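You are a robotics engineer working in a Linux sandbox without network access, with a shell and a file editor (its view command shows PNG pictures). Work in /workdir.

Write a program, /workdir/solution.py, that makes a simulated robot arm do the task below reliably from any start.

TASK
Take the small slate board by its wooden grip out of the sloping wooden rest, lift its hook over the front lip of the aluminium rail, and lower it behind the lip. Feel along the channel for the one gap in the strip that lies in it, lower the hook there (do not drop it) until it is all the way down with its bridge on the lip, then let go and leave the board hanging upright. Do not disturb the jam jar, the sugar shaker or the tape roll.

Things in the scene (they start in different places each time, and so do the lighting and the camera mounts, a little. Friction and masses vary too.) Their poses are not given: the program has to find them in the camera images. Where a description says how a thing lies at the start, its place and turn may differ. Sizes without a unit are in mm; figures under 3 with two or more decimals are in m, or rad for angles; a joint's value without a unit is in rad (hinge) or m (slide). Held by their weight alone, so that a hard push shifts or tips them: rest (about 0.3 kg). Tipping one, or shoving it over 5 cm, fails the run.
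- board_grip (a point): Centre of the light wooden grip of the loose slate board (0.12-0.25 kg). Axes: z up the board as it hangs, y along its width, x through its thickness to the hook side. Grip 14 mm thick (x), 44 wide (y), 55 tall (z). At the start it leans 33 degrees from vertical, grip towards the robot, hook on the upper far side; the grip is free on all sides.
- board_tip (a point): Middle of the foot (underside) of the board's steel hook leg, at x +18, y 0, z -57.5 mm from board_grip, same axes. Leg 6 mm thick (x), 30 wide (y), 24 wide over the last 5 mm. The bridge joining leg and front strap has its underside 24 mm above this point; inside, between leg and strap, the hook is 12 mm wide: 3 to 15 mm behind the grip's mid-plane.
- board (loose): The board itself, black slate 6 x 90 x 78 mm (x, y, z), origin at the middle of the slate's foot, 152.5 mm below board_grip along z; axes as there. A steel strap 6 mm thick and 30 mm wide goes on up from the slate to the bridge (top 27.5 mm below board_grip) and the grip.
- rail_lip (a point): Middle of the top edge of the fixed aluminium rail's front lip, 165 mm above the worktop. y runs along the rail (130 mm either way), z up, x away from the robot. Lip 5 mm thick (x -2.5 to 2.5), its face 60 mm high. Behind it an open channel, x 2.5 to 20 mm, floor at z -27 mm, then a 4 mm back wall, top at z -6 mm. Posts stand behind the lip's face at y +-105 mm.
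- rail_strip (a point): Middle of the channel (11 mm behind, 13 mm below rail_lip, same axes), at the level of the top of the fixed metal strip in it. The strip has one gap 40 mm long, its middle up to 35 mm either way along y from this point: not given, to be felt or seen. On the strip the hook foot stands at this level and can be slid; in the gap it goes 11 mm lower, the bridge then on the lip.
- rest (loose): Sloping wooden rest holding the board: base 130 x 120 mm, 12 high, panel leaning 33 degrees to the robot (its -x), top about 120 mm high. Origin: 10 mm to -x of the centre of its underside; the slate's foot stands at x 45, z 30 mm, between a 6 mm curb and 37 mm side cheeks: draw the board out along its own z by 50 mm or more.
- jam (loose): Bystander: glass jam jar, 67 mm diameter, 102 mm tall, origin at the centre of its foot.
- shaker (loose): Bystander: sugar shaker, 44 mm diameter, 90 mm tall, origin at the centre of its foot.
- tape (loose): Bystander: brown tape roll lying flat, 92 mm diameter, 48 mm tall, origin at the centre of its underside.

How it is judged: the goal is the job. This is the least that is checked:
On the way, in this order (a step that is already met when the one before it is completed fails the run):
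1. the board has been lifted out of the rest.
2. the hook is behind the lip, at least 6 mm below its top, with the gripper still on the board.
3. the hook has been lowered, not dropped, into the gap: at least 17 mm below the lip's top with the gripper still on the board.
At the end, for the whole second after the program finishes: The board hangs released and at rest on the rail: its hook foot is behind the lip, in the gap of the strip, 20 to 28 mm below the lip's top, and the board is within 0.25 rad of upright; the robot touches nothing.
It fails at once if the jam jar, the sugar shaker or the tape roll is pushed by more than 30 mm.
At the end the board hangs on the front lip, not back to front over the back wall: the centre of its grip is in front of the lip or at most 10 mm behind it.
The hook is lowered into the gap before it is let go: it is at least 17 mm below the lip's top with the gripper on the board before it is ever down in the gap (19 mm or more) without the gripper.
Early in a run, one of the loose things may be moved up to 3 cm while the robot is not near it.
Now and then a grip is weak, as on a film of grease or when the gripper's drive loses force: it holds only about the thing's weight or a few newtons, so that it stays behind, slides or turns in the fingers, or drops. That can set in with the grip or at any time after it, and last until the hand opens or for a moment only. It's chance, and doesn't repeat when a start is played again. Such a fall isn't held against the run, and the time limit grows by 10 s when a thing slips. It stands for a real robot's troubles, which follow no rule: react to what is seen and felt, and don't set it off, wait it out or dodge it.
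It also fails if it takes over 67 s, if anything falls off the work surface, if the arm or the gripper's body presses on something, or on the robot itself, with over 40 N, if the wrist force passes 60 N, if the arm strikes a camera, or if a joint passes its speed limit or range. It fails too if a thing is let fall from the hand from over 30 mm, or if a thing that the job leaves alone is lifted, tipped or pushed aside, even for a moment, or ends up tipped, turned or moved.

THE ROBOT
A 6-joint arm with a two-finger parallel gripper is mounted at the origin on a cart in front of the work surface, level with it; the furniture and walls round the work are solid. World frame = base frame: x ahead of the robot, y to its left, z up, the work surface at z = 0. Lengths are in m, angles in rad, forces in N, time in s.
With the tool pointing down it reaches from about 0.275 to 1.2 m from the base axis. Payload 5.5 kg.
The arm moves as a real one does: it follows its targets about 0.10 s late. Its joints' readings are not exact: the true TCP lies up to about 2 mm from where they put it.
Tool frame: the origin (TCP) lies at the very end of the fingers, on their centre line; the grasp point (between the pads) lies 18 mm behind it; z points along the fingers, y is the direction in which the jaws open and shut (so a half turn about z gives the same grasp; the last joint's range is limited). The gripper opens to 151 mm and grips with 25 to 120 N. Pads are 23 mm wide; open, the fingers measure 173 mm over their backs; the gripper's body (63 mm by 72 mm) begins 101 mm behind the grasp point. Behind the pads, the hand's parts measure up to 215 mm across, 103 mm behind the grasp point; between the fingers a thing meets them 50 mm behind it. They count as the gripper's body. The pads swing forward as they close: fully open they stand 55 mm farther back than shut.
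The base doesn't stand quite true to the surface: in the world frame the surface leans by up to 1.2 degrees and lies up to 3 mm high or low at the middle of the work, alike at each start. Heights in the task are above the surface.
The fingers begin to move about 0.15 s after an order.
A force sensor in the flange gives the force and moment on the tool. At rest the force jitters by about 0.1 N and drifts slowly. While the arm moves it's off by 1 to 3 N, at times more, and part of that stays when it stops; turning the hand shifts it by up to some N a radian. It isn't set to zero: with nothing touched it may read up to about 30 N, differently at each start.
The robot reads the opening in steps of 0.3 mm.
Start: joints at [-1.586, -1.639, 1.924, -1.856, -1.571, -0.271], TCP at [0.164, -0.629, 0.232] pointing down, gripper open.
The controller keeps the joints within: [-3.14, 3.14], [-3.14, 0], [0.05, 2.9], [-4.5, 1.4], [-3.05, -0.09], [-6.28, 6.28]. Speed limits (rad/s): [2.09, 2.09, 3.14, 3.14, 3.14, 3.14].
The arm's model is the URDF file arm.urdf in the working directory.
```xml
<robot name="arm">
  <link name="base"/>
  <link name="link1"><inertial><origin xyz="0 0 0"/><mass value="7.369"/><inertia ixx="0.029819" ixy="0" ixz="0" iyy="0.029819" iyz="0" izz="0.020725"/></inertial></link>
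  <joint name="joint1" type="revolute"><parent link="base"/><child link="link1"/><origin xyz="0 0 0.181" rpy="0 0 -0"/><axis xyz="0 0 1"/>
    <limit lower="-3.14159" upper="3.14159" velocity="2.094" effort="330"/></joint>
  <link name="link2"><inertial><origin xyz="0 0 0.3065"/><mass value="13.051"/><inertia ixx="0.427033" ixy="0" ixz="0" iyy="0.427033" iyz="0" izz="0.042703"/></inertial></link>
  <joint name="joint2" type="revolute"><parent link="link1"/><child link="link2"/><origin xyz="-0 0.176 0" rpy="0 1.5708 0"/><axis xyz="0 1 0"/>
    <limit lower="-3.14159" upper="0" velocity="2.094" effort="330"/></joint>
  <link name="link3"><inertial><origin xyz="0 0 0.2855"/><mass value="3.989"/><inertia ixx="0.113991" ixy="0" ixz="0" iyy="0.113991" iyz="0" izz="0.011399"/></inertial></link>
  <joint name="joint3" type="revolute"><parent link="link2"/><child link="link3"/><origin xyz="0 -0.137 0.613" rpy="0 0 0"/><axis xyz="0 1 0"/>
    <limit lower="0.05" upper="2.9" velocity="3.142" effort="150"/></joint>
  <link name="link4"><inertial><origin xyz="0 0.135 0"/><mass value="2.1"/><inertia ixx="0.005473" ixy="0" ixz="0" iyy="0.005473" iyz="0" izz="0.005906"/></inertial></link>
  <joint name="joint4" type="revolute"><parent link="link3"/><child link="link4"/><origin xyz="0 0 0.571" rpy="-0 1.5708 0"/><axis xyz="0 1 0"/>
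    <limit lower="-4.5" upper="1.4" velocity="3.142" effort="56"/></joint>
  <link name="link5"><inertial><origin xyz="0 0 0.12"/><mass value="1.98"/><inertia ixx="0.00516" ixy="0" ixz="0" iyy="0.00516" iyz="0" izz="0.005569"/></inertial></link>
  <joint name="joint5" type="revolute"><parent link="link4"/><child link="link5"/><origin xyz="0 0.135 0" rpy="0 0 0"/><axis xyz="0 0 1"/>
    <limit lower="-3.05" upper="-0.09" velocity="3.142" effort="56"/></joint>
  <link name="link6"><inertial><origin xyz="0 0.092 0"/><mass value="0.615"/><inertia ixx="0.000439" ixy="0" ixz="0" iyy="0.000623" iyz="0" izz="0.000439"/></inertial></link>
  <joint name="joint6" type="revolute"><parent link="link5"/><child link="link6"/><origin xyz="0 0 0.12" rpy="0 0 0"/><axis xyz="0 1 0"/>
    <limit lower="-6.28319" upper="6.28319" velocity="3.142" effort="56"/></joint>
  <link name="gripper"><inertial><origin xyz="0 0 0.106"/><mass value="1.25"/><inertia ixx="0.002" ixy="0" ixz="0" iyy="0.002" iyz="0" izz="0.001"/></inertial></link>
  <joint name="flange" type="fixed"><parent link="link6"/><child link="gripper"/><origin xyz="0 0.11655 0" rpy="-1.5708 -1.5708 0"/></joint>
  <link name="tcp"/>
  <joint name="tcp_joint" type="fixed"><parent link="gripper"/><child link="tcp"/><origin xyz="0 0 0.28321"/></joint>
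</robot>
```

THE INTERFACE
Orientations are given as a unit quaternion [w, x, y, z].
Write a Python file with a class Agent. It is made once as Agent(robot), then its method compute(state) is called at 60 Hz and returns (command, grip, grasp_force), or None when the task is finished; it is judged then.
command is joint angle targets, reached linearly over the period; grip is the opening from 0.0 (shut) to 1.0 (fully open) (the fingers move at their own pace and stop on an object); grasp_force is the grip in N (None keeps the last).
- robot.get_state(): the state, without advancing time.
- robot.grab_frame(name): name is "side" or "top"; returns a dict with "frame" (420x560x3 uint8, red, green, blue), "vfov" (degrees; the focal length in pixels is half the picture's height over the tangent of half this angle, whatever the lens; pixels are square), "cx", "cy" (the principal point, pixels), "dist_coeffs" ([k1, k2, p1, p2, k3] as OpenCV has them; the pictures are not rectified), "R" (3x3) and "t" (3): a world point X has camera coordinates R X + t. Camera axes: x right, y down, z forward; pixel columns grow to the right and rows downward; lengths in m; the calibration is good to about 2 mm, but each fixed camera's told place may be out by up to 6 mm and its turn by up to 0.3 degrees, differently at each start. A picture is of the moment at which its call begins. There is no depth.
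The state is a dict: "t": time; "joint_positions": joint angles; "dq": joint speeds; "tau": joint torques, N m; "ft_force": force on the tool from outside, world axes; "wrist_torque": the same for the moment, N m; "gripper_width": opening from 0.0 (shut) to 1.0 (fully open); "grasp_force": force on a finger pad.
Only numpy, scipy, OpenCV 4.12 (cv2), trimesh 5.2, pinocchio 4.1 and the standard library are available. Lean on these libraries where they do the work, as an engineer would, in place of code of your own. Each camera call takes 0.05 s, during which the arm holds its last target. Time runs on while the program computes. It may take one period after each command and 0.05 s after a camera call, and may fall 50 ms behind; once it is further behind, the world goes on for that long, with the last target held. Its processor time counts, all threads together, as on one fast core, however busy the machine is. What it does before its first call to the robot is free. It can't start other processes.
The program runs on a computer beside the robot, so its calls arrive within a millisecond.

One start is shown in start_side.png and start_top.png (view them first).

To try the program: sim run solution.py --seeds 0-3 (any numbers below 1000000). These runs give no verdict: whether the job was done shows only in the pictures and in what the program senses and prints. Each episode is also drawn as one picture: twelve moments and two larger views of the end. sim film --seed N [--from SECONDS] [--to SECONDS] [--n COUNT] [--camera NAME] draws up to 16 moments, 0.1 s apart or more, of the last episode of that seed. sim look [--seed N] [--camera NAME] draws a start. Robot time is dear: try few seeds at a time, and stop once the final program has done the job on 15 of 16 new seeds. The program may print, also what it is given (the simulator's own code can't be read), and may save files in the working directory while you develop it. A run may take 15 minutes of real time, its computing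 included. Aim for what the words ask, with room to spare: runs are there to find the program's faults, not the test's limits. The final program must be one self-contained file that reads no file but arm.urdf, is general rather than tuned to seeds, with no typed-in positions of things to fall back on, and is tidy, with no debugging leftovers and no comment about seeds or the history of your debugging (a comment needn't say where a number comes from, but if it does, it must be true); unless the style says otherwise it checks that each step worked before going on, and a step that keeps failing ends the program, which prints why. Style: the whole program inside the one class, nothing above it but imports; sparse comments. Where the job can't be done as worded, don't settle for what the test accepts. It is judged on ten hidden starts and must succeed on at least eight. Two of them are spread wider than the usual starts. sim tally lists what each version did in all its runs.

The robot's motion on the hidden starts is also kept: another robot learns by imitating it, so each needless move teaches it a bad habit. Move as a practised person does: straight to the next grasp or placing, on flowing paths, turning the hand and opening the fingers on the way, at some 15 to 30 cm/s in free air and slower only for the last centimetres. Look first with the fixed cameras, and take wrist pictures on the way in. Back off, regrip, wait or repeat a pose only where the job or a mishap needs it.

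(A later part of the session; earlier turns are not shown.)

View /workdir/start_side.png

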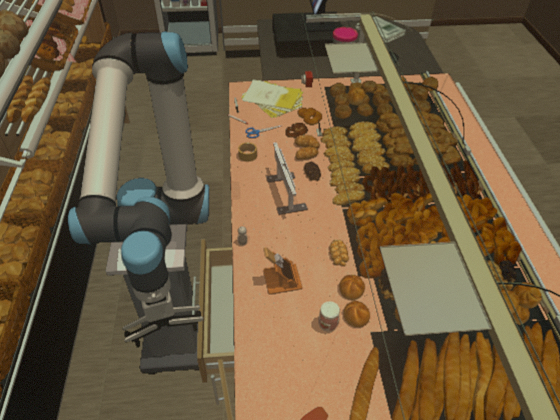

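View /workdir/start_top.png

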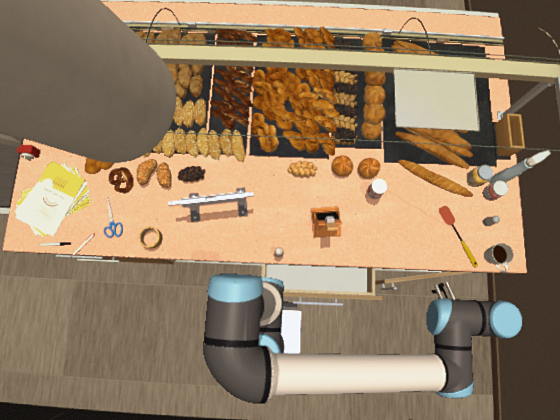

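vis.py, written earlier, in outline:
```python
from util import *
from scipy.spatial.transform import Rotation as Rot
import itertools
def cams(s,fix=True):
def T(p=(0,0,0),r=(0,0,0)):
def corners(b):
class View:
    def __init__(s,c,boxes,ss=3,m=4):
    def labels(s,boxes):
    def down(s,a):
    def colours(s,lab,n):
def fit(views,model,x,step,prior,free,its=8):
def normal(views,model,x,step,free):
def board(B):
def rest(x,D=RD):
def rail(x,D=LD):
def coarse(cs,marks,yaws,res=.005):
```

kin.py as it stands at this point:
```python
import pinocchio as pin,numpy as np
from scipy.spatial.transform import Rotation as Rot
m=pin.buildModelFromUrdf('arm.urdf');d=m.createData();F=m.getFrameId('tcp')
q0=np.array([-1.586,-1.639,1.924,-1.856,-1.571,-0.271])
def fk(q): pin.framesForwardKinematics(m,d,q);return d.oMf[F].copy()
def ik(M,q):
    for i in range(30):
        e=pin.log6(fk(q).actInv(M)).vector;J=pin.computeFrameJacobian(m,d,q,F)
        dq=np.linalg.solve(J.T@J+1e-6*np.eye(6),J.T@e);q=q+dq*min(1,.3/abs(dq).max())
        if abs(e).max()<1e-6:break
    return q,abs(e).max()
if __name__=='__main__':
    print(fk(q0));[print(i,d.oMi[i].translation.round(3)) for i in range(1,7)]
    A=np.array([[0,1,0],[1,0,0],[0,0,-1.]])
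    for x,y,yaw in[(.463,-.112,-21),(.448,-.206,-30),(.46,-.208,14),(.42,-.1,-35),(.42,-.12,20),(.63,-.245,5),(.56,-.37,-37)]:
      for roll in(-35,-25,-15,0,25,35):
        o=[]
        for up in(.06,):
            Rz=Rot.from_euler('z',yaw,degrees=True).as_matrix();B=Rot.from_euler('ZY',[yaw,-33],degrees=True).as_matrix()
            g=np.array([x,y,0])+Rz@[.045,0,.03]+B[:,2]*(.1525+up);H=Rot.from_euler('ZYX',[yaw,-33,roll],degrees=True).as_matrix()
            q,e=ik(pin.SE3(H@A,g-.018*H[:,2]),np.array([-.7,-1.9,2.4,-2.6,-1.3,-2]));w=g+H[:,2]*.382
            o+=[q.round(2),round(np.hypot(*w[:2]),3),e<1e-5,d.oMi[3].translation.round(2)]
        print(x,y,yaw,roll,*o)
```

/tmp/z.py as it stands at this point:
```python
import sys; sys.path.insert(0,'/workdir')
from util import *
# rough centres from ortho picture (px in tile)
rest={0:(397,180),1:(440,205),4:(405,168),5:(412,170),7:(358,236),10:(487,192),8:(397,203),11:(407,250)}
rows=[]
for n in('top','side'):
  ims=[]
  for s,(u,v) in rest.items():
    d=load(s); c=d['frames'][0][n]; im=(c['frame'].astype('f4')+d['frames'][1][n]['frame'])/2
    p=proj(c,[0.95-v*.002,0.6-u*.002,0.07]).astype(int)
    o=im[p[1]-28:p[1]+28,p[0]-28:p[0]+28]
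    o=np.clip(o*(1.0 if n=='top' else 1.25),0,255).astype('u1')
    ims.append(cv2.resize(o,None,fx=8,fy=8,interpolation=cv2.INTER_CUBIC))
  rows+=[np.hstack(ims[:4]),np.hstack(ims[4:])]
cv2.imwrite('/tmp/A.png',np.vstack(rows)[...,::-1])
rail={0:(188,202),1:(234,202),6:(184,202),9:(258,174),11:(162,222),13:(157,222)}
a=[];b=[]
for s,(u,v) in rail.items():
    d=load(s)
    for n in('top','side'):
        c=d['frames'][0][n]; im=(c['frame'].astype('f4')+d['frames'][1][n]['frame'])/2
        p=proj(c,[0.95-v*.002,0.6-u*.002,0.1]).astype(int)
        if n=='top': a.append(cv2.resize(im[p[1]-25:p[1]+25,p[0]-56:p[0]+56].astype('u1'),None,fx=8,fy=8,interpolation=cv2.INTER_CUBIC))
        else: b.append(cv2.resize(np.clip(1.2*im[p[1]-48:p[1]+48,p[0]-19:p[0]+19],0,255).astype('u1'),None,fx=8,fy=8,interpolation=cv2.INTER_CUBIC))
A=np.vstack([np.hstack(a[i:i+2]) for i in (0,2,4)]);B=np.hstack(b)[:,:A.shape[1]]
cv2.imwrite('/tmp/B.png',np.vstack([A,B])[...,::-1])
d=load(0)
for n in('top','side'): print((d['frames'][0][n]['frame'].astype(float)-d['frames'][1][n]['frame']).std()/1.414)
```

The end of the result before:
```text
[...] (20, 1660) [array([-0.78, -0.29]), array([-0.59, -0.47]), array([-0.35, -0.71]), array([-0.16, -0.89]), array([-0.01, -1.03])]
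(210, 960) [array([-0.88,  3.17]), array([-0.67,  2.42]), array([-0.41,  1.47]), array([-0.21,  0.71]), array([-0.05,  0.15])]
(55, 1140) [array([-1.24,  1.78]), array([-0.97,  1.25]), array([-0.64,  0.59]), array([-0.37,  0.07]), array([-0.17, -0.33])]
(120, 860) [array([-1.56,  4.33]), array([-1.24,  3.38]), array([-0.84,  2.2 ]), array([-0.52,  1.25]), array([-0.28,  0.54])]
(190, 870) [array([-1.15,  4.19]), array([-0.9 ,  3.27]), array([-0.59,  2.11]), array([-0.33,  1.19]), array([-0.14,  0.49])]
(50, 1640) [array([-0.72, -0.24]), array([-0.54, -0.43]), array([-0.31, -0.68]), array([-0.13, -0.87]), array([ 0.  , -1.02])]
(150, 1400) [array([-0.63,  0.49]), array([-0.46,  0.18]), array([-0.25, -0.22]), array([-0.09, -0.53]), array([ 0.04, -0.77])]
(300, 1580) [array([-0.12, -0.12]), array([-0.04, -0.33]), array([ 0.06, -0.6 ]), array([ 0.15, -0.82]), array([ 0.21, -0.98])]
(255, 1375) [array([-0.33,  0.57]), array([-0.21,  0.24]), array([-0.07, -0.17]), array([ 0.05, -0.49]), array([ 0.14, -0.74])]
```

```bash
cd /workdir; mkdir -p logs; cat > exp1.py <<'E'
import sys,pickle,time,os
sys.path.insert(0,'/workdir')
import numpy as np,pinocchio as pin,cv2
from scipy.spatial.transform import Rotation as Rot
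import vis
from vis import T
class Agent:
    def __init__(s,robot):
        s.r=robot;s.m=pin.buildModelFromUrdf('arm.urdf');s.d=s.m.createData();s.F=s.m.getFrameId('tcp');cv2.setNumThreads(1)
        s.g=s.run();s.moves=[];s.clock=0;s.open=1;s.force=60;s.log=[];s.pics=[];s.tag=''
    def fk(s,q): pin.framesForwardKinematics(s.m,s.d,q);return s.d.oMf[s.F].homogeneous.copy()
    def mat(s,v):
        M=np.eye(4);M[:3,:3]=Rot.from_euler('ZYX',v[3:]).as_matrix();M[:3,3]=v[:3];return M
    def vec(s,M): return np.r_[M[:3,3],Rot.from_matrix(M[:3,:3]).as_euler('ZYX')]
    def now(s):
        v=s.goal.copy()
        for d,t0,D in s.moves:
            u=np.clip((s.clock-t0)/D,0,1);v-=d*(1-u**3*(10-15*u+6*u*u))
        return v
    def go(s,v,D,delay=0): s.moves.append((v-s.goal,s.clock+delay,D));s.goal=np.array(v)
    def done(s):
        while any(s.clock<t+D for _,t,D in s.moves): yield
    def wait(s,t):
        for _ in range(round(t*60)): yield
    def compute(s,st):
        s.st=st
        try: next(s.g)
        except StopIteration:
            pickle.dump((s.log,s.pics,s.info),open('/workdir/logs/e%d.pkl'%round(s.info['rest'][0]),'wb'));return None
        s.clock+=1/60;M=pin.SE3(s.mat(s.now())@s.mount)
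        for i in range(3):
            e=pin.log6(pin.SE3(s.fk(s.q)).actInv(M)).vector;J=pin.computeFrameJacobian(s.m,s.d,s.q,s.F);s.q=s.q+np.linalg.solve(J.T@J+1e-6*np.eye(6),J.T@e)
        s.log.append(dict(st,tag=s.tag,cmd=s.now(),act=s.vec(s.fk(st['joint_positions'])@np.linalg.inv(s.mount))))
        return s.q,s.open,s.force
    def snap(s,tag):
        st=s.r.get_state();c=[s.r.grab_frame(n) for n in('top','side')];s.pics.append((tag,st,c));return c
    def guard(s,d,v,dist,th):
        f0=np.mean([l['ft_force'] for l in s.log[-6:]],0)
        for i in range(int(dist/v*60)):
            s.goal[:3]+=d*v/60;yield
            if -(s.st['ft_force']-f0)@d>th: return True
    def run(s):
        cs=s.snap('start');t=time.process_time();X={}
        for k,model,marks in(('rest',vis.rest,vis.RM),('rail',vis.rail,vis.LM)):
            b=vis.coarse(cs,marks,range(-48,49,4));x=np.array([b[1],b[2],b[2]*.012,b[3],0.]);vs=[vis.View(c,model(x),2,7) for c in cs]
            if k=='rail':
                c=[]
                for g in range(-30,31,12): x[4]=g;c.append(vis.normal(vs,model,x,[1.5]*5,[0])[2])
                x[4]=-30+12*np.argmin(c)
            X[k]=vis.fit(vs,model,x,[1.5,1.5,1.5,1,2],[20,20,10,10,20],[0,1,3]+[4]*(k=='rail'),4)[0]
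        print(X,time.process_time()-t,os.environ.get('OMP_NUM_THREADS'));s.info=X
        B=vis.rest(X['rest'])[0][0];L=vis.rail(X['rail'])[0][0];gap=X['rail'][4]/1000
        A=np.eye(4);A[:3,:3]=[[0,-1,0],[-1,0,0],[0,0,-1]];A[2,3]=-.018
        for roll in sorted(range(-35,36,5),key=abs):
            s.mount=T((0,0,.156),(np.radians(roll),0,0))@A
            if np.hypot(*(B@T((0,0,.06))@s.mount@[0,0,-.4,1])[:2])>.31:break
        print('roll',roll);X['mount']=s.mount
        s.q=s.st['joint_positions'].copy();s.goal=s.vec(s.fk(s.q)@np.linalg.inv(s.mount));s.open=.36
        s.tag='app';s.go(s.vec(B@T((0,0,.11))),2.6);yield from s.done();yield from s.wait(.3);s.snap('pre1')
        s.go(s.vec(B@T((0,0,.06))),.6);yield from s.done();yield from s.wait(.3);s.snap('pre2')
        s.go(s.vec(B),.8);yield from s.done();yield from s.wait(.2);s.snap('at')
        s.tag='close';s.open=0;yield from s.wait(1);s.snap('closed')
        s.tag='lift';s.go(s.vec(B@T((0,0,.06))),.8);s.go(s.goal+[0,0,.11,0,0,0],1.2,.45)
        H=lambda x,y,z:s.vec(L@T((x,y,z-.095)))
        y0=gap-.02;v=H(-.022,y0,.015);w=v.copy();w[2]=s.goal[2];s.go(w,2.2,.7);s.go(v,1.3,2.1)
        yield from s.done();yield from s.wait(.3);s.snap('hover')
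        s.tag='face';print((yield from s.guard(L[:3,0],.015,.03,4)));yield from s.wait(.4)
        print('face at',np.linalg.inv(L)@s.mat(s.log[-1]['act'])@[0,0,.095,1])
        s.tag='back';s.go(s.goal-np.r_[L[:3,0]*.005,0,0,0],.3);yield from s.done();yield from s.wait(.3)
        s.tag='down';print((yield from s.guard(-L[:3,2],.015,.05,4)));yield from s.wait(.4);s.snap('strip')
        print('strip at',np.linalg.inv(L)@s.mat(s.log[-1]['act'])@[0,0,.095,1])
        f0=np.mean([l['ft_force'] for l in s.log if l['tag']=='back'][-6:],0);s.tag='slide';y=0
        for i in range(240):
            f=(s.st['ft_force']-f0)@L[:3,:3]
            s.goal[:3]+=L[:3,2]*np.clip((f[2]-4)*.001,-.01,.01)/60
            if i>40 and y<.022 and f[1]>-6: s.goal[:3]+=L[:3,1]*.01/60;y+=.01/60
            yield
        print('end at',np.linalg.inv(L)@s.mat(s.log[-1]['act'])@[0,0,.095,1]);s.snap('down')
        s.tag='open';s.open=.3;yield from s.wait(.6);s.go(s.vec(s.mat(s.goal)@s.mount@T((0,0,-.08))@np.linalg.inv(s.mount)),.8);yield from s.done();yield from s.wait(.3);s.snap('end')
E
time sim run exp1.py --seeds 0-1 --film; ls pics logs
```

```text
seed 0: ran (22.53 s, 0.55 s of it while the program computed)
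  peaks (forces smoothed over 0.04 s; joint_speed as a share of its limit): {'wrist_N': 14.68, 'joint_speed': 0.6}
  printed:
    {'rest': array([ 580.11415235, -194.01027131,   -2.34      ,   11.00578489,
              0.        ]), 'rail': array([522.84857977, 230.64347427,   2.76      , -16.99474261,
           -31.49967136])} 1.0479481749999997 1
    roll 0
    True
    face at [-0.00677446 -0.05158701  0.01422169  1.        ]
    True
    strip at [-0.00973934 -0.05122623 -0.01423712  1.        ]
    end at [-0.0106816  -0.02940461 -0.02272153  1.        ]
seed 1: ran (22.59 s, 0.46 s of it while the program computed)
  peaks (forces smoothed over 0.04 s; joint_speed as a share of its limit): {'wrist_N': 20.3, 'joint_speed': 0.62}
  printed:
    {'rest': array([ 532.97384051, -283.68099097,   -3.42      ,   13.63972604,
              0.        ]), 'rail': array([528.36872788, 126.17874224,   1.5       ,   0.94957975,
            20.26478767])} 0.9408260479999999 1
    roll 0
    True
    face at [-3.89549118e-03  2.98053327e-04  1.42838109e-02  1.00000000e+00]
    True
    strip at [-6.81117773e-03  2.03920464e-04 -1.35751826e-02  1.00000000e+00]
    end at [-0.00789463  0.02244179 -0.02192363  1.        ]
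seed 0 drawn, picture: /workdir/pics/film_16_0.png
seed 1 drawn, picture: /workdir/pics/film_16_1.png
2 run
logs:
e533.pkl
e580.pkl

pics:
film_16_0.png
film_16_1.png
look_1.png
look_2.png

real	1m44.071s
user	0m0.048s
sys	0m0.059s
```

View /workdir/pics/film_16_0.png

```bash
cd /workdir; python -c "import matplotlib" ; cat > plot.py <<'E'
import pickle,sys,numpy as np,cv2
def plot(logs,f,t0=0,t1=99,W=1800):
    out=[]
    for log in logs:
        log=[l for l in log if t0<=l['t']<=t1];t=np.array([l['t'] for l in log]);X=((t-t[0])/(t[-1]-t[0])*(W-60)+55).astype(int)
        F=np.array([l['ft_force'] for l in log]);M=np.array([l['wrist_torque'] for l in log])
        for name,Y in(('F',F-F[0]),('M',M-M[0]),('grip',np.array([[l['grasp_force'],l['gripper_width']*151] for l in log])),('v',np.gradient(np.array([l['act'][:3] for l in log]),t,axis=0))):
            h=260 if name=='F' else 130
            im=np.full((h,W,3),255,'u1');lo,hi=Y.min(),Y.max();y=lambda v:(h-8-(v-lo)/(hi-lo+1e-9)*(h-16)).astype(int)
            for v in np.linspace(lo,hi,5): cv2.line(im,(55,int(y(v))),(W,int(y(v))),(225,)*3);cv2.putText(im,'%.2f'%v,(0,int(y(v))+4),0,.4,(0,0,0))
            for i in range(1,len(log)):
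                if log[i]['tag']!=log[i-1]['tag']: cv2.line(im,(X[i],0),(X[i],h),(170,)*3);cv2.putText(im,log[i]['tag']+' %.1f'%t[i],(X[i],12),0,.4,(0,0,0))
            for k in range(Y.shape[1]): cv2.polylines(im,[np.c_[X,y(Y[:,k])].astype('i4')],False,[(0,0,255),(0,160,0),(255,0,0)][k])
            cv2.putText(im,name,(60,30),0,.6,(0,0,0));out.append(im)
    cv2.imwrite(f,np.vstack(out))
E
python - <<'E'
from plot import *
from vis import *
D=[pickle.load(open(f'logs/e{k}.pkl','rb')) for k in(580,533)]
plot([d[0] for d in D],'/tmp/A.png')
import kin
rows=[]
for tag,st,cs in D[0][1]: print(tag,st['t'])
for j in(0,1):
  r=[]
  for tag,st,cs in D[0][1]:
    if tag not in('pre1','pre2','closed','hover','down','end'):continue
    c=cs[j];p=proj(c,kin.fk(st['joint_positions']).act(np.array([0,0,-.08]))).astype(int)
    r.append(cv2.resize(np.clip(c['frame'][p[1]-50:p[1]+50,p[0]-50:p[0]+50]*(1+.3*j),0,255).astype('u1'),None,fx=6,fy=6,interpolation=cv2.INTER_CUBIC))
  rows+=[np.hstack(r[:3]),np.hstack(r[3:])]
cv2.imwrite('/tmp/B.png',np.vstack(rows)[...,::-1])
E
```

View /tmp/A.png

View /tmp/B.png

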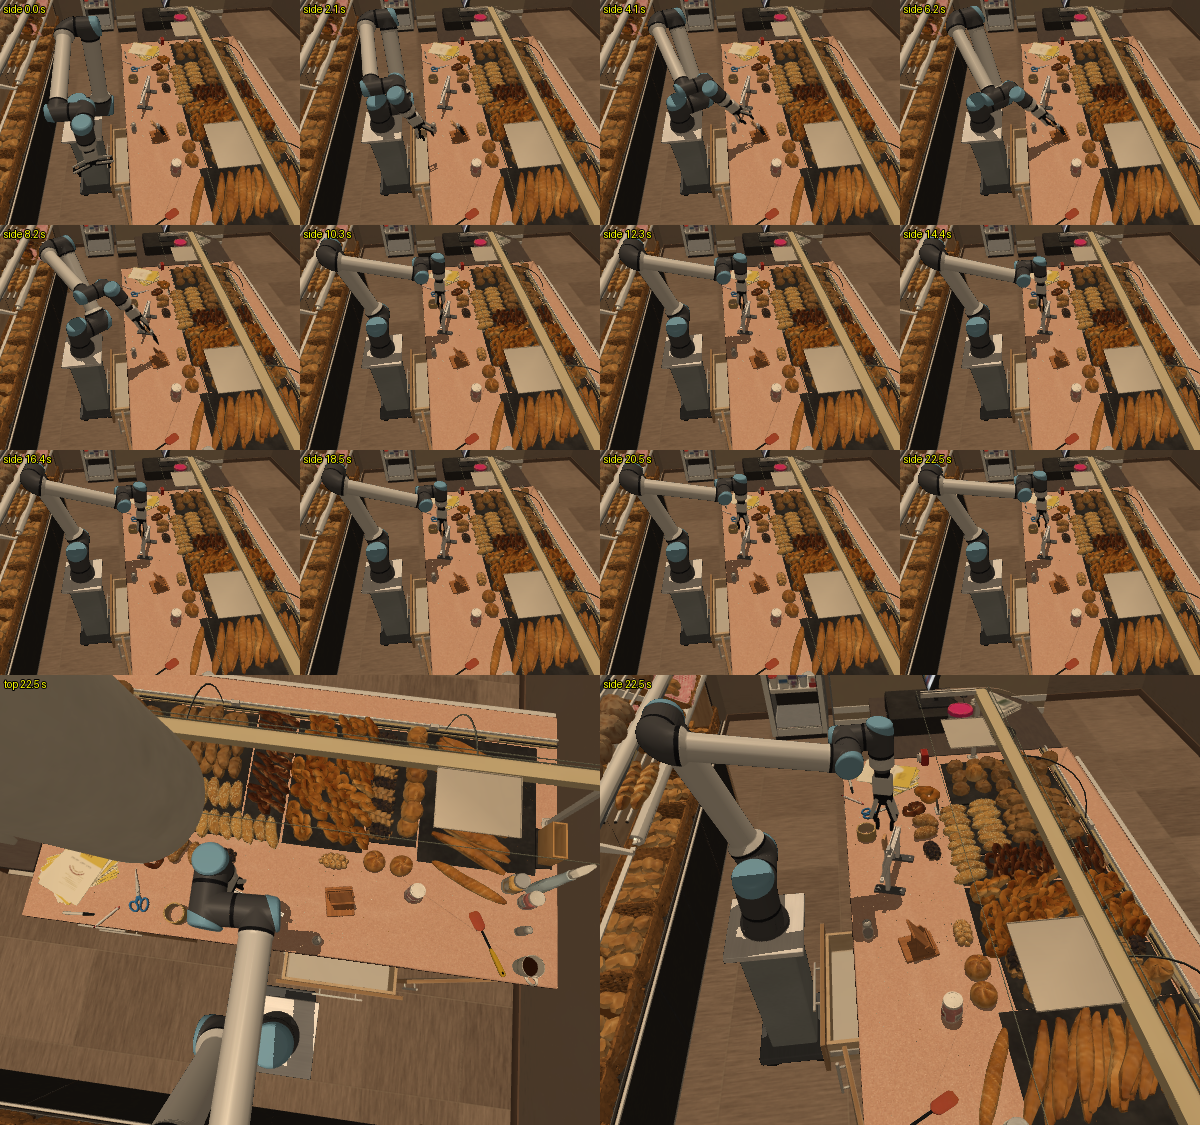

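```text
start 0.0
pre1 3.4667
pre2 4.4833
at 5.6
closed 6.7
hover 10.5
strip 15.1167
down 19.2167
end 21.0333
Traceback (most recent call last):
  File "<string>", line 1, in <module>
    import matplotlib
ModuleNotFoundError: No module named 'matplotlib'
```

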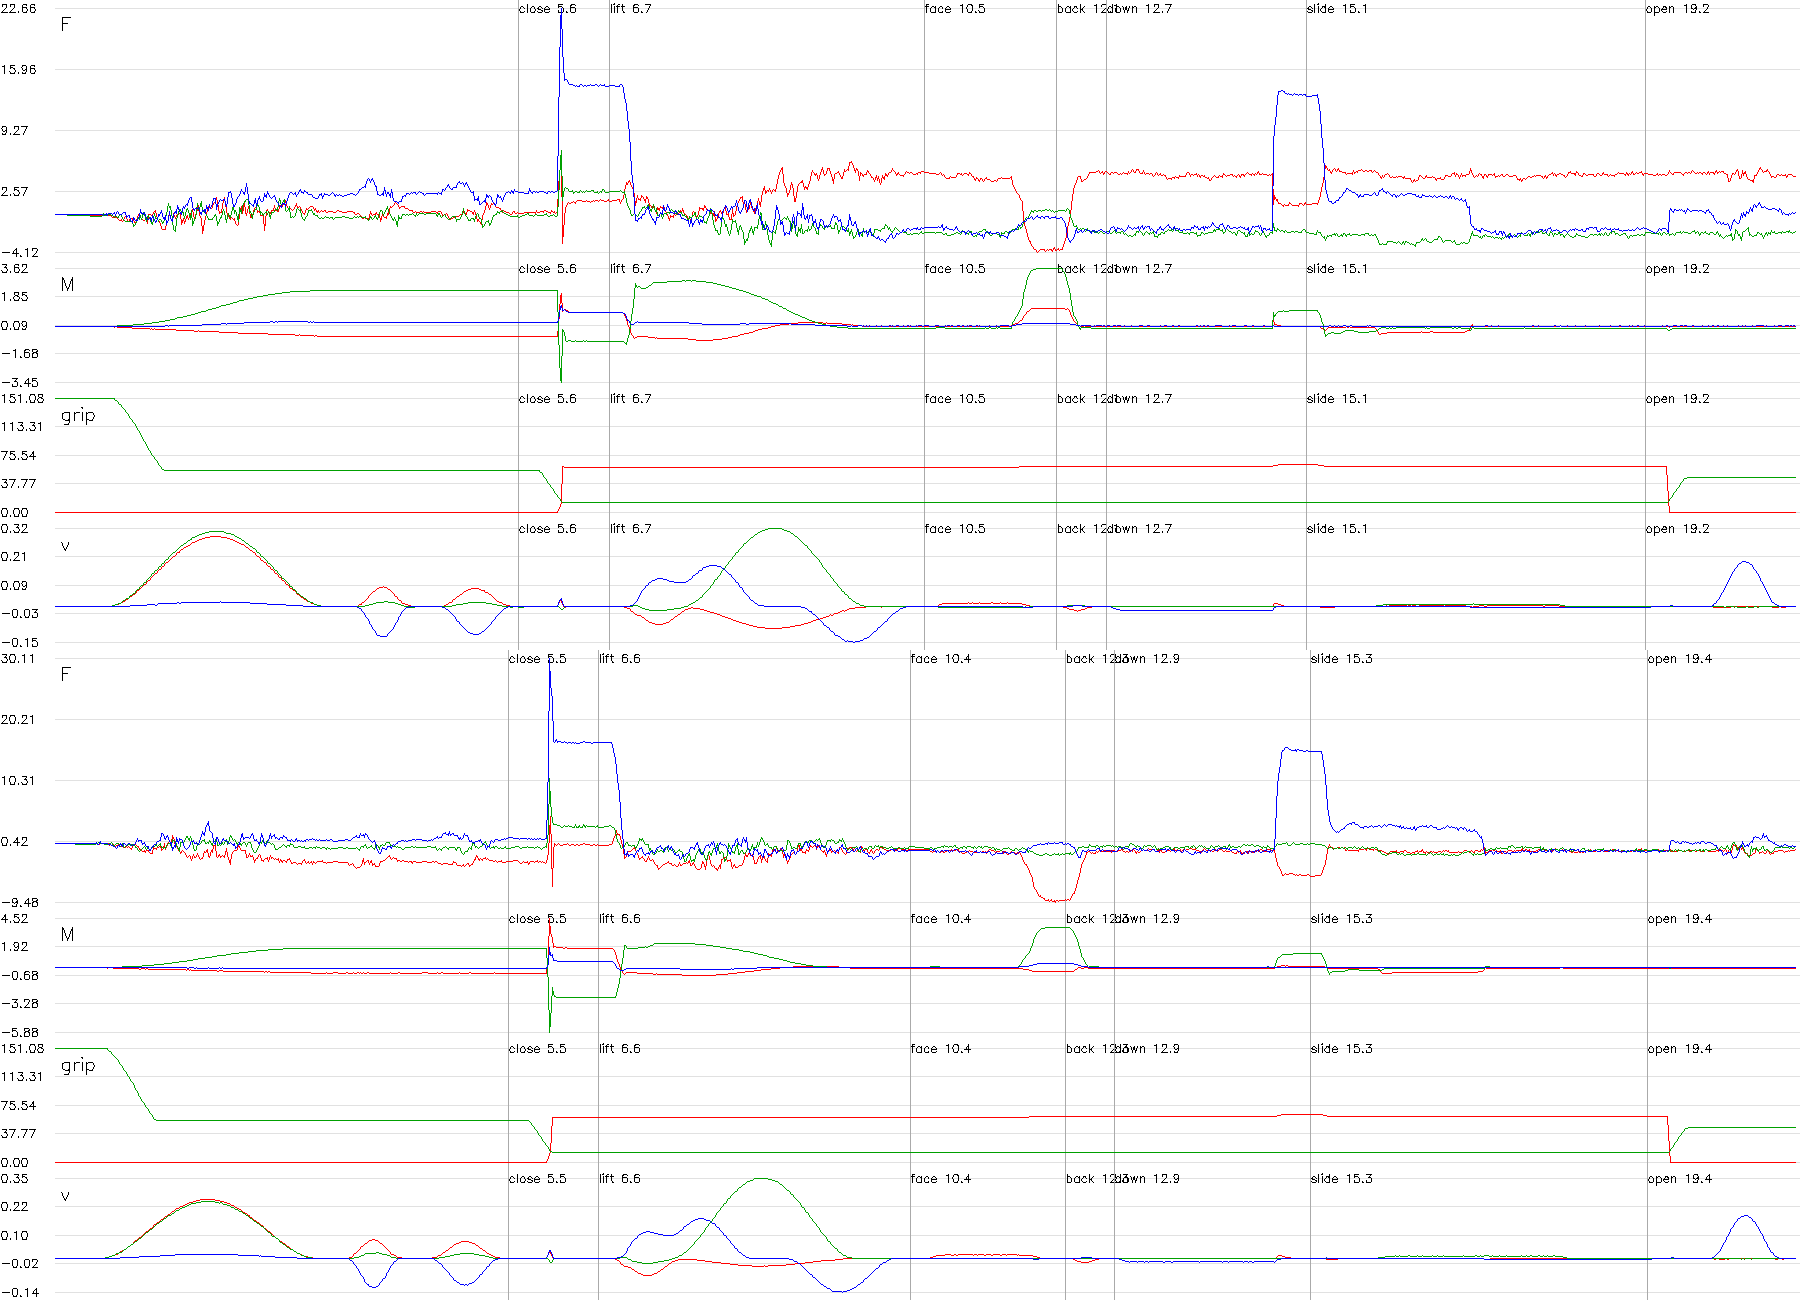

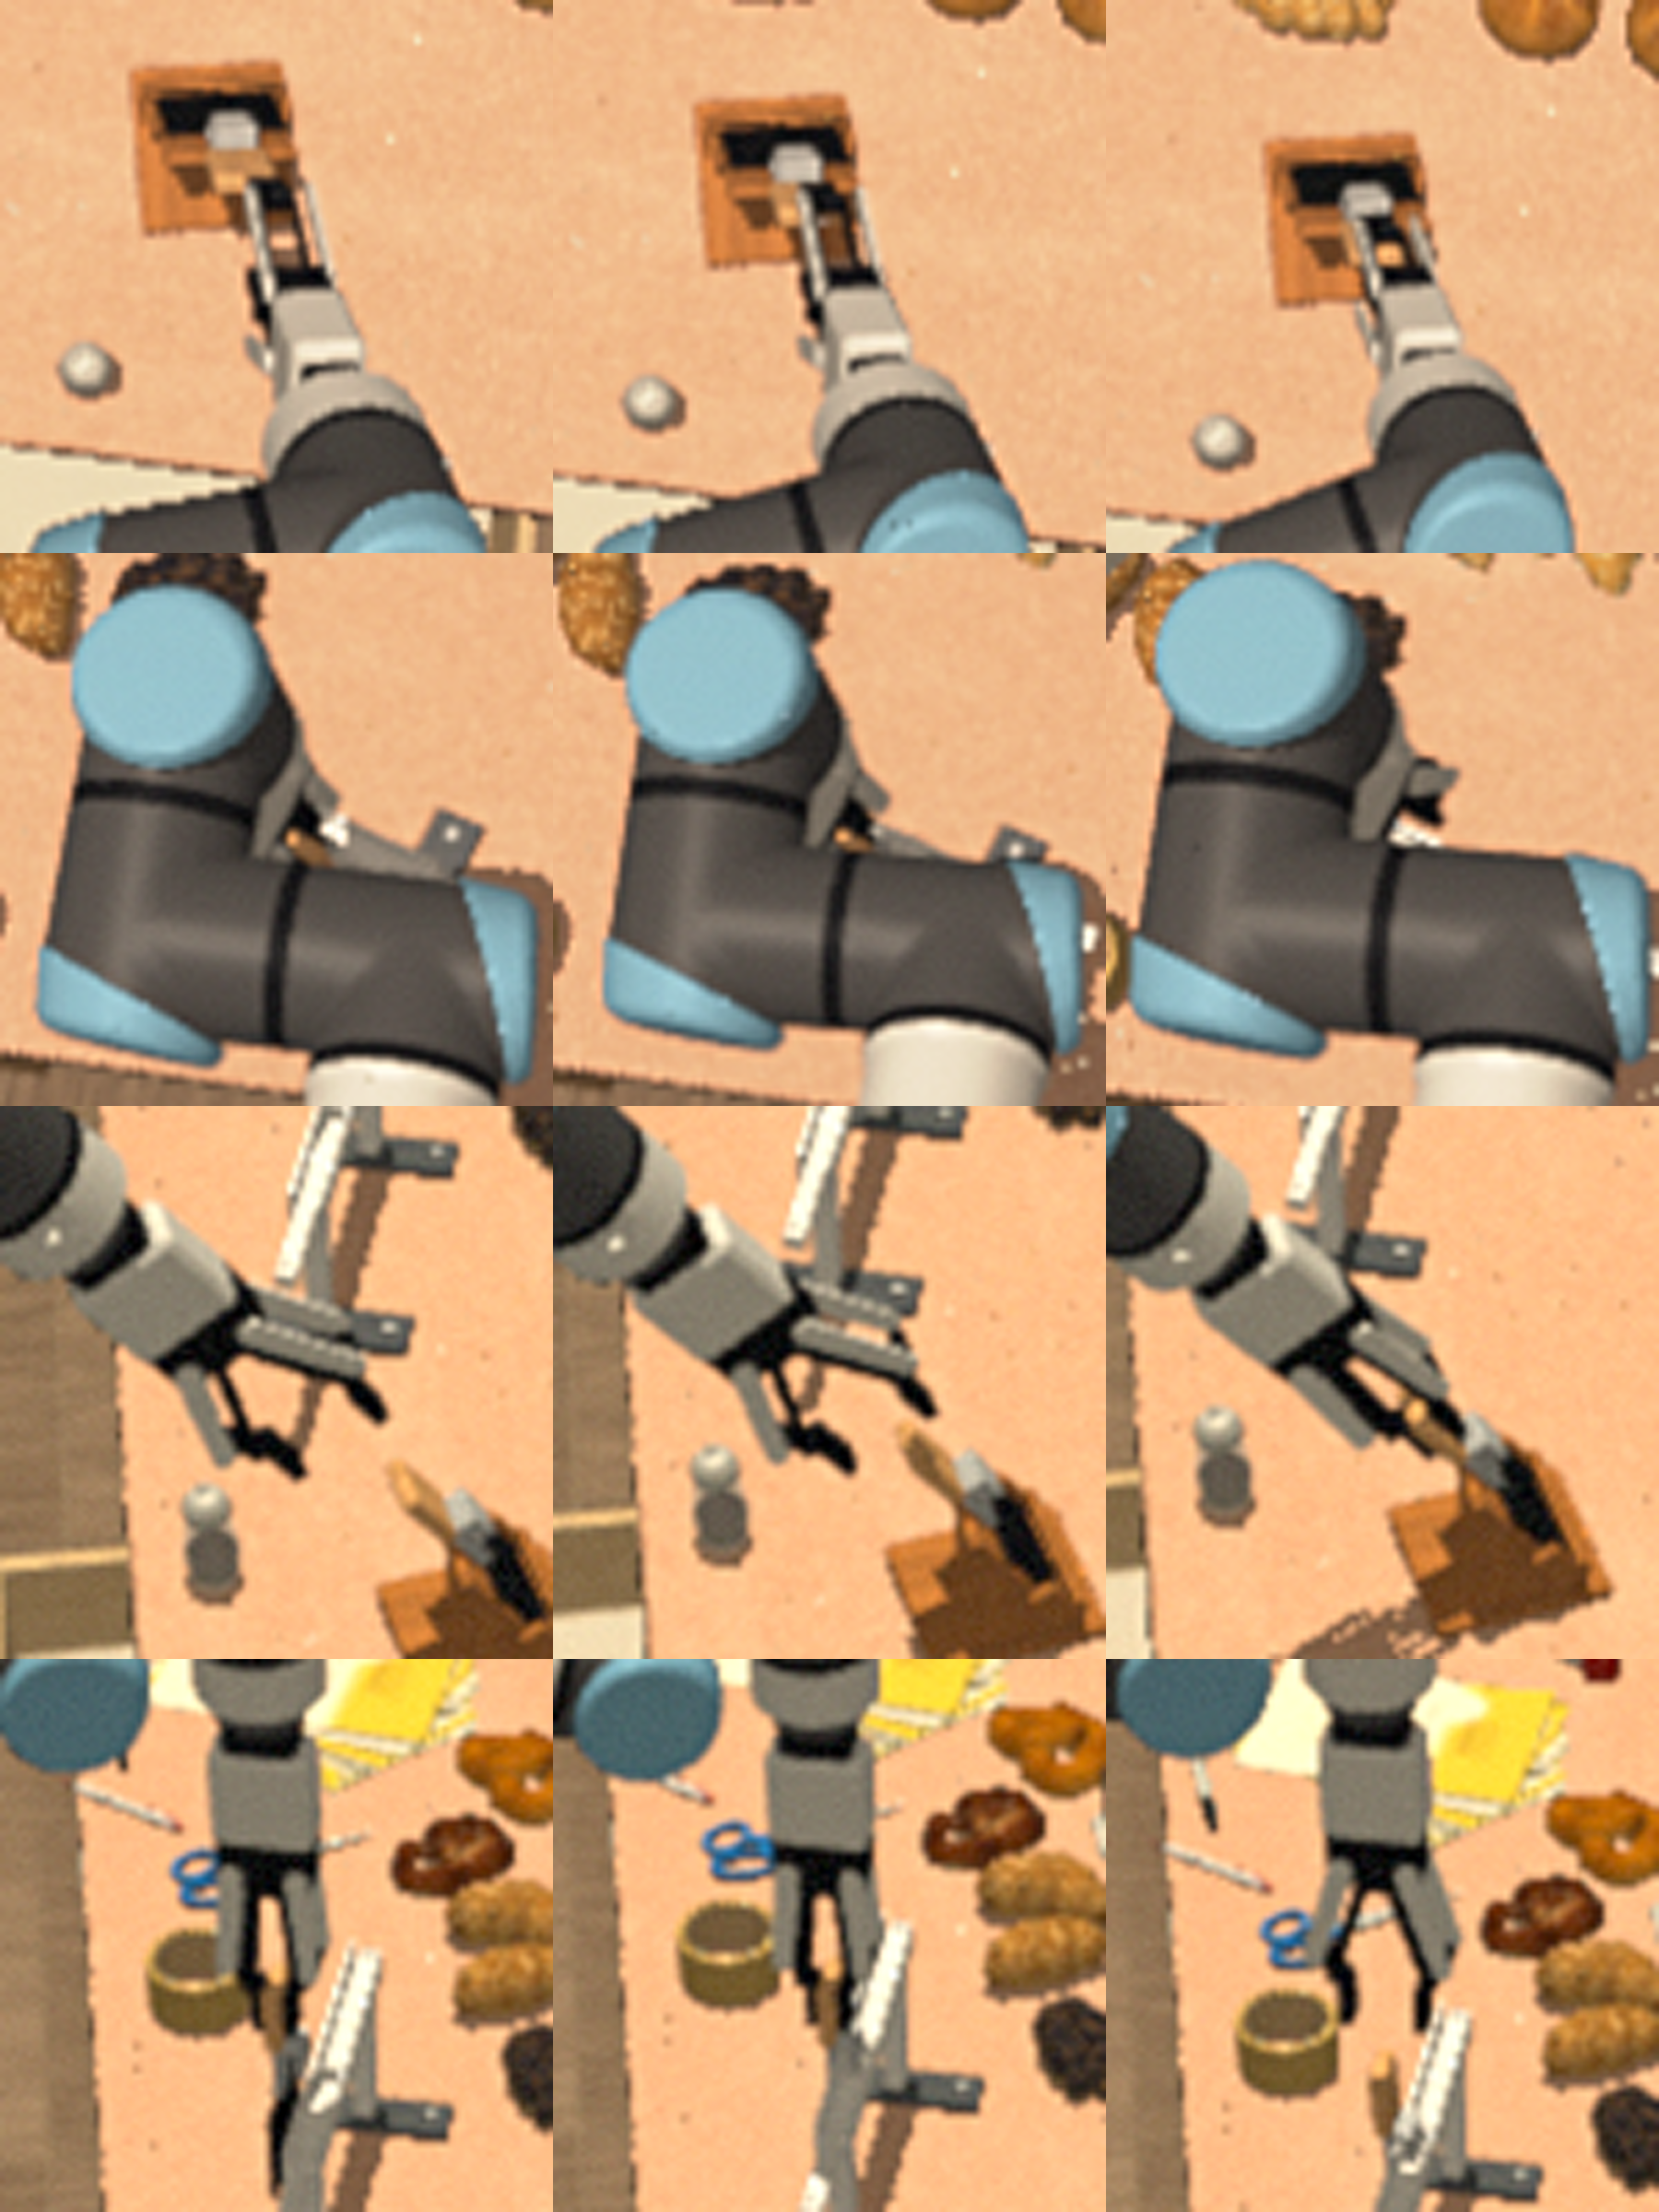

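```bash
cd /workdir; cat > fithand.py <<'E'
from vis import *
import vis,kin
np.set_printoptions(suppress=True,linewidth=170,precision=1)
HD=dict(bx=36,by=31,b0=112,b1=185,kx=33,ky=22,k0=96,lx=24,lz=103,la=17,ll=85,lw=8,l0=15,l1=22,ix=10,iz=88,il=75,iw=3,iy=12,p0=27,p1=36,pz0=-13,pz1=22,qx=46,qz0=12,qz1=32,nx=20,ny=25,cr=42,c0=205)
A=np.eye(4);A[:3,:3]=[[0,-1,0],[-1,0,0],[0,0,-1]];A[2,3]=-.018
def hand(H,D):
    d=type('d',(),D)
    b=[(H,(-d.bx,d.bx,-d.by,d.by,d.b0,d.b1),0),(H,(-d.kx,d.kx,-d.ky,d.ky,d.k0,d.b0),1),(H,(-d.nx,d.nx,-d.ny,d.ny,d.b1,d.c0),1)]
    for a in(0,np.pi):
        S=H@T((0,0,0),(0,0,a));L=S@T((d.lx/1e3,0,d.lz/1e3),(0,-np.radians(d.la),0));I=S@T((d.ix/1e3,0,d.iz/1e3),(0,-np.radians(d.la),0))
        b+=[(L,(-d.lw,d.lw,d.l0,d.l1,-d.ll,0),2+(a>0)),(L,(-d.lw,d.lw,-d.l1,-d.l0,-d.ll,0),2+(a>0)),(I,(-d.iw,d.iw,-d.iy,d.iy,-d.il,0),1),(S,(d.p0,d.p1,-11.5,11.5,d.pz0,d.pz1),1),(S,(d.p0+5,d.qx,-11.5,11.5,d.qz0,d.qz1),1)]
    return b
def nrm(v,model,x,step,blur):
    G=lambda a:cv2.GaussianBlur(a,(0,0),blur) if blur else a
    b=model(x);lab=v.labels(b);n=13
    a=v.down((lab==0).astype('f4'));m=(a>.95).astype('f4')+1e-4
    bg=cv2.GaussianBlur(v.im*m[...,None],(0,0),2)/cv2.GaussianBlur(m,(0,0),2)[...,None]
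    cov=v.down((lab[...,None]==np.arange(1,n)).astype('f4')).reshape(-1,n-1);I=(v.im-a[...,None]*bg).reshape(-1,3);w=np.ones(len(I))
    for k in range(3):
        Aw=cov*w[:,None];col=np.linalg.solve(Aw.T@cov+.02*np.eye(n-1),Aw.T@I+2).clip(0,255);w=1/(1+((I-cov@col)**2).sum(1)/625)
    col=np.vstack([[0,0,0],col]).astype('f4')
    comp=lambda l:v.down(col[l])+v.down((l==0).astype('f4'))[...,None]*bg
    v.P=comp(lab);r=G(v.im-v.P).reshape(-1,3);J=[]
    for k,st in enumerate(step):
        d=np.zeros(len(x));d[k]=st;J.append(G(comp(v.labels(model(x+d)))-comp(v.labels(model(x-d)))).reshape(-1,3)/(2*st))
    J=np.stack(J,-1);w=1/(900+(r**2).sum(1));Jw=(J*w[:,None,None]).reshape(-1,len(step))
    return Jw.T@J.reshape(-1,len(step)),Jw.T@r.ravel(),np.mean(np.log1p((r**2).sum(1)/900))
if __name__=='__main__':
  groups=[]
  for k in(580,533):
    log,pics,info=pickle.load(open(f'logs/e{k}.pkl','rb'))
    for j in(0,1):
        g=[]
        for tag,st,cs in pics:
            if tag in('pre1','pre2'):
                H=kin.fk(st['joint_positions']).homogeneous@np.linalg.inv(A);g.append((View(cs[j],hand(H,HD),3,7),H,cs[j]['R']))
        groups.append([g,np.zeros(2)])
  names=[k for k in HD if k not in('p0','cr','pz0')];d=np.array([HD[k] for k in names],float);n=len(d)
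  for it in range(16):
    full=it>=5;S=np.eye(n)*.3;Gd=0;keep=[];C=0
    for g,x in groups:
        Hs=0;gs=0
        for v,H,R in g:
            h,gg,c=nrm(v,lambda z:hand(T(z[:2]@R[:2]/1000)@H,dict(HD,**dict(zip(names,z[2:])))),np.r_[x,d],[1.3]*(2+n*full),1.5*(it<3));Hs=Hs+h;gs=gs+gg;C+=c
        Ai=np.linalg.inv(Hs[:2,:2]);keep.append((Ai,Hs,gs))
        if full:S=S+Hs[2:,2:]-Hs[2:,:2]@Ai@Hs[:2,2:];Gd=Gd+gs[2:]-Hs[2:,:2]@Ai@gs[:2]
    dd=1.5*np.linalg.solve(S,Gd) if full else np.zeros(0)
    if full:d+=dd
    for (g,x),(Ai,H,gs) in zip(groups,keep): x+=Ai@(gs[:2]-H[:2,2:]@dd)
    print(round(C,3),[x for g,x in groups],flush=True)
  print({k:round(float(v),1) for k,v in zip(names,d)})
  show([g[0][0] for g,x in groups],'/tmp/A.png',6)
E
OMP_NUM_THREADS=1 python fithand.py
python - <<'E'
import pickle,numpy as np
np.set_printoptions(suppress=True,linewidth=170,precision=3)
log=pickle.load(open('/workdir/logs/e533.pkl','rb'))[0]
for tag in('face','down'):
  L=[l for l in log if l['tag']==tag]
  print(tag,np.std([l['ft_force'] for l in L[10:55]],0),np.std([l['wrist_torque'] for l in L[10:55]],0))
  for l in L[-34:-12:2]: print(l['t'],l['ft_force']-L[0]['ft_force'],l['wrist_torque']-L[0]['wrist_torque'],l['cmd'][:3]*1e3,l['act'][:3]*1e3)
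print([round(l['gripper_width']*151,1) for l in log if l['tag']=='close'][::2])
E
```

View /tmp/A.png

```text
3.067 [array([-1.5, -1.2]), array([-0.6, -0.9]), array([1.2, 1.7]), array([1.4, 0.6])]
3.014 [array([-2.9, -2.5]), array([-0.8, -1.6]), array([2.4, 3.2]), array([3. , 1.3])]
2.966 [array([-4.2, -3.4]), array([-1., -2.]), array([3.5, 4. ]), array([4.4, 1.9])]
4.471 [array([-4.7, -3.8]), array([-1.2, -2.3]), array([3.7, 4.4]), array([4.6, 2. ])]
4.458 [array([-5.2, -4. ]), array([-1.4, -2.6]), array([3.8, 4.8]), array([4.8, 2.1])]
4.449 [array([-5. , -2.9]), array([-2.2, -2.6]), array([3.9, 7.5]), array([4.5, 2.3])]
4.102 [array([-4.3, -1.8]), array([-3.8, -2.9]), array([4.1, 9.6]), array([3.6, 2.3])]
3.904 [array([-3.5, -1.3]), array([-5.1, -3.3]), array([ 4.3, 11.2]), array([2.6, 1.8])]
3.742 [array([-3. , -0.9]), array([-5.8, -3.4]), array([ 4.3, 12.4]), array([2.4, 1.6])]
3.619 [array([-2.7, -0.7]), array([-6. , -3.3]), array([ 4.1, 13.1]), array([2.6, 1.5])]
3.511 [array([-2.5, -0.5]), array([-6.2, -3.2]), array([ 3.8, 13.6]), array([2.6, 1.6])]
3.426 [array([-2.5, -0.5]), array([-6.2, -3. ]), array([ 3.5, 13.8]), array([2.9, 1.8])]
3.34 [array([-2.4, -0.3]), array([-6.5, -3.2]), array([ 3.4, 14.2]), array([2.7, 1.8])]
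3.263 [array([-2.2, -0.4]), array([-6.7, -3.1]), array([ 3.1, 14.1]), array([2.6, 2. ])]
3.203 [array([-2.1, -0.5]), array([-6.8, -3.2]), array([ 2.8, 13.8]), array([2.4, 2. ])]
3.176 [array([-1.9, -0.5]), array([-6.9, -3.3]), array([ 2.5, 13.4]), array([2.1, 1.9])]
{'bx': 30.2, 'by': 24.4, 'b0': 131.6, 'b1': 177.6, 'kx': 30.4, 'ky': 18.4, 'k0': 101.7, 'lx': 24.6, 'lz': 124.4, 'la': 19.5, 'll': 81.8, 'lw': 8.0, 'l0': 11.9, 'l1': 21.1, 'ix': 20.6, 'iz': 94.2, 'il': 65.5, 'iw': 9.0, 'iy': 12.3, 'p1': 37.7, 'pz1': 35.5, 'qx': 43.8, 'qz0': 21.6, 'qz1': 37.3, 'nx': 26.8, 'ny': 19.9, 'c0': 178.9}
face [0.173 0.181 0.239] [0.007 0.006 0.006]
11.725 [-0.662 -0.595 -0.202] [ 0.001 -0.006 -0.006] [522.26  125.256  86.423] [520.439 125.245  86.257]
11.7583 [-1.015 -0.36  -0.111] [-0.047  0.381  0.028] [522.76  125.264  86.43 ] [520.922 125.251  86.259]
11.7917 [-1.844 -0.362 -0.187] [-0.091  0.719  0.059] [523.26  125.273  86.436] [521.35  125.263  86.241]
11.825 [-2.534 -0.535  0.009] [-0.116  1.034  0.083] [523.76  125.281  86.443] [521.721 125.26   86.172]
11.8583 [-3.527 -0.676  0.378] [-0.181  1.379  0.113] [524.26  125.289  86.449] [522.113 125.268  86.131]
11.8917 [-4.627 -0.779  0.688] [-0.26   2.013  0.186] [524.51  125.293  86.453] [522.503 125.267  86.09 ]
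11.925 [-6.331 -1.096  0.874] [-0.306  2.736  0.25 ] [524.51  125.293  86.453] [522.797 125.274  86.002]
11.9583 [-7.152 -1.237  1.059] [-0.294  3.18   0.302] [524.51  125.293  86.453] [523.004 125.279  85.894]
11.9917 [-7.556 -1.482  1.153] [-0.307  3.431  0.327] [524.51  125.293  86.453] [523.114 125.284  85.824]
12.025 [-7.966 -1.281  0.974] [-0.305  3.536  0.327] [524.51  125.293  86.453] [523.143 125.302  85.764]
12.0583 [-8.269 -1.047  1.265] [-0.303  3.583  0.336] [524.51  125.293  86.453] [523.165 125.308  85.748]
down [0.176 0.212 0.2  ] [0.005 0.005 0.006]
14.7083 [-0.02   0.143  0.074] [-0.01  -0.009  0.011] [519.869 125.568  58.891] [519.696 125.56   60.425]
14.7417 [-0.16  -0.238  0.412] [-0.003  0.001  0.003] [519.875 125.575  58.391] [519.701 125.572  59.923]
14.775 [ 0.212 -0.035 -0.153] [-0.009  0.007 -0.007] [519.882 125.581  57.891] [519.702 125.586  59.419]
14.8083 [ 0.03  -0.15  -0.107] [-0.007 -0.003  0.   ] [519.888 125.588  57.392] [519.705 125.577  58.911]
14.8417 [0.011 0.106 0.419] [-0.001 -0.     0.007] [519.895 125.594  56.892] [519.72  125.592  58.425]
14.875 [-2.338  0.52  10.757] [0.203 0.763 0.008] [519.898 125.597  56.642] [519.779 125.588  57.986]
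14.9083 [-3.132  0.466 14.146] [0.18  0.944 0.007] [519.898 125.597  56.642] [520.215 125.565  57.893]
14.9417 [-3.979  0.613 16.377] [0.216 1.134 0.003] [519.898 125.597  56.642] [520.591 125.549  57.844]
14.975 [-3.772  0.507 16.895] [0.201 1.174 0.003] [519.898 125.597  56.642] [520.838 125.529  57.837]
15.0083 [-3.844  0.302 16.681] [0.196 1.17  0.004] [519.898 125.597  56.642] [520.934 125.532  57.823]
15.0417 [-3.691  0.47  16.467] [0.185 1.167 0.005] [519.898 125.597  56.642] [520.998 125.523  57.836]
[54.4, 54.4, 54.4, 54.4, 54.4, 52.9, 48.1, 42.7, 37.4, 32.0, 26.7, 21.4, 16.3, 12.2, 12.0, 12.0, 12.0, 12.0, 12.0, 12.0, 12.0, 12.0, 12.0, 12.0, 12.0, 12.0, 12.0, 12.0, 12.0, 12.0]
```

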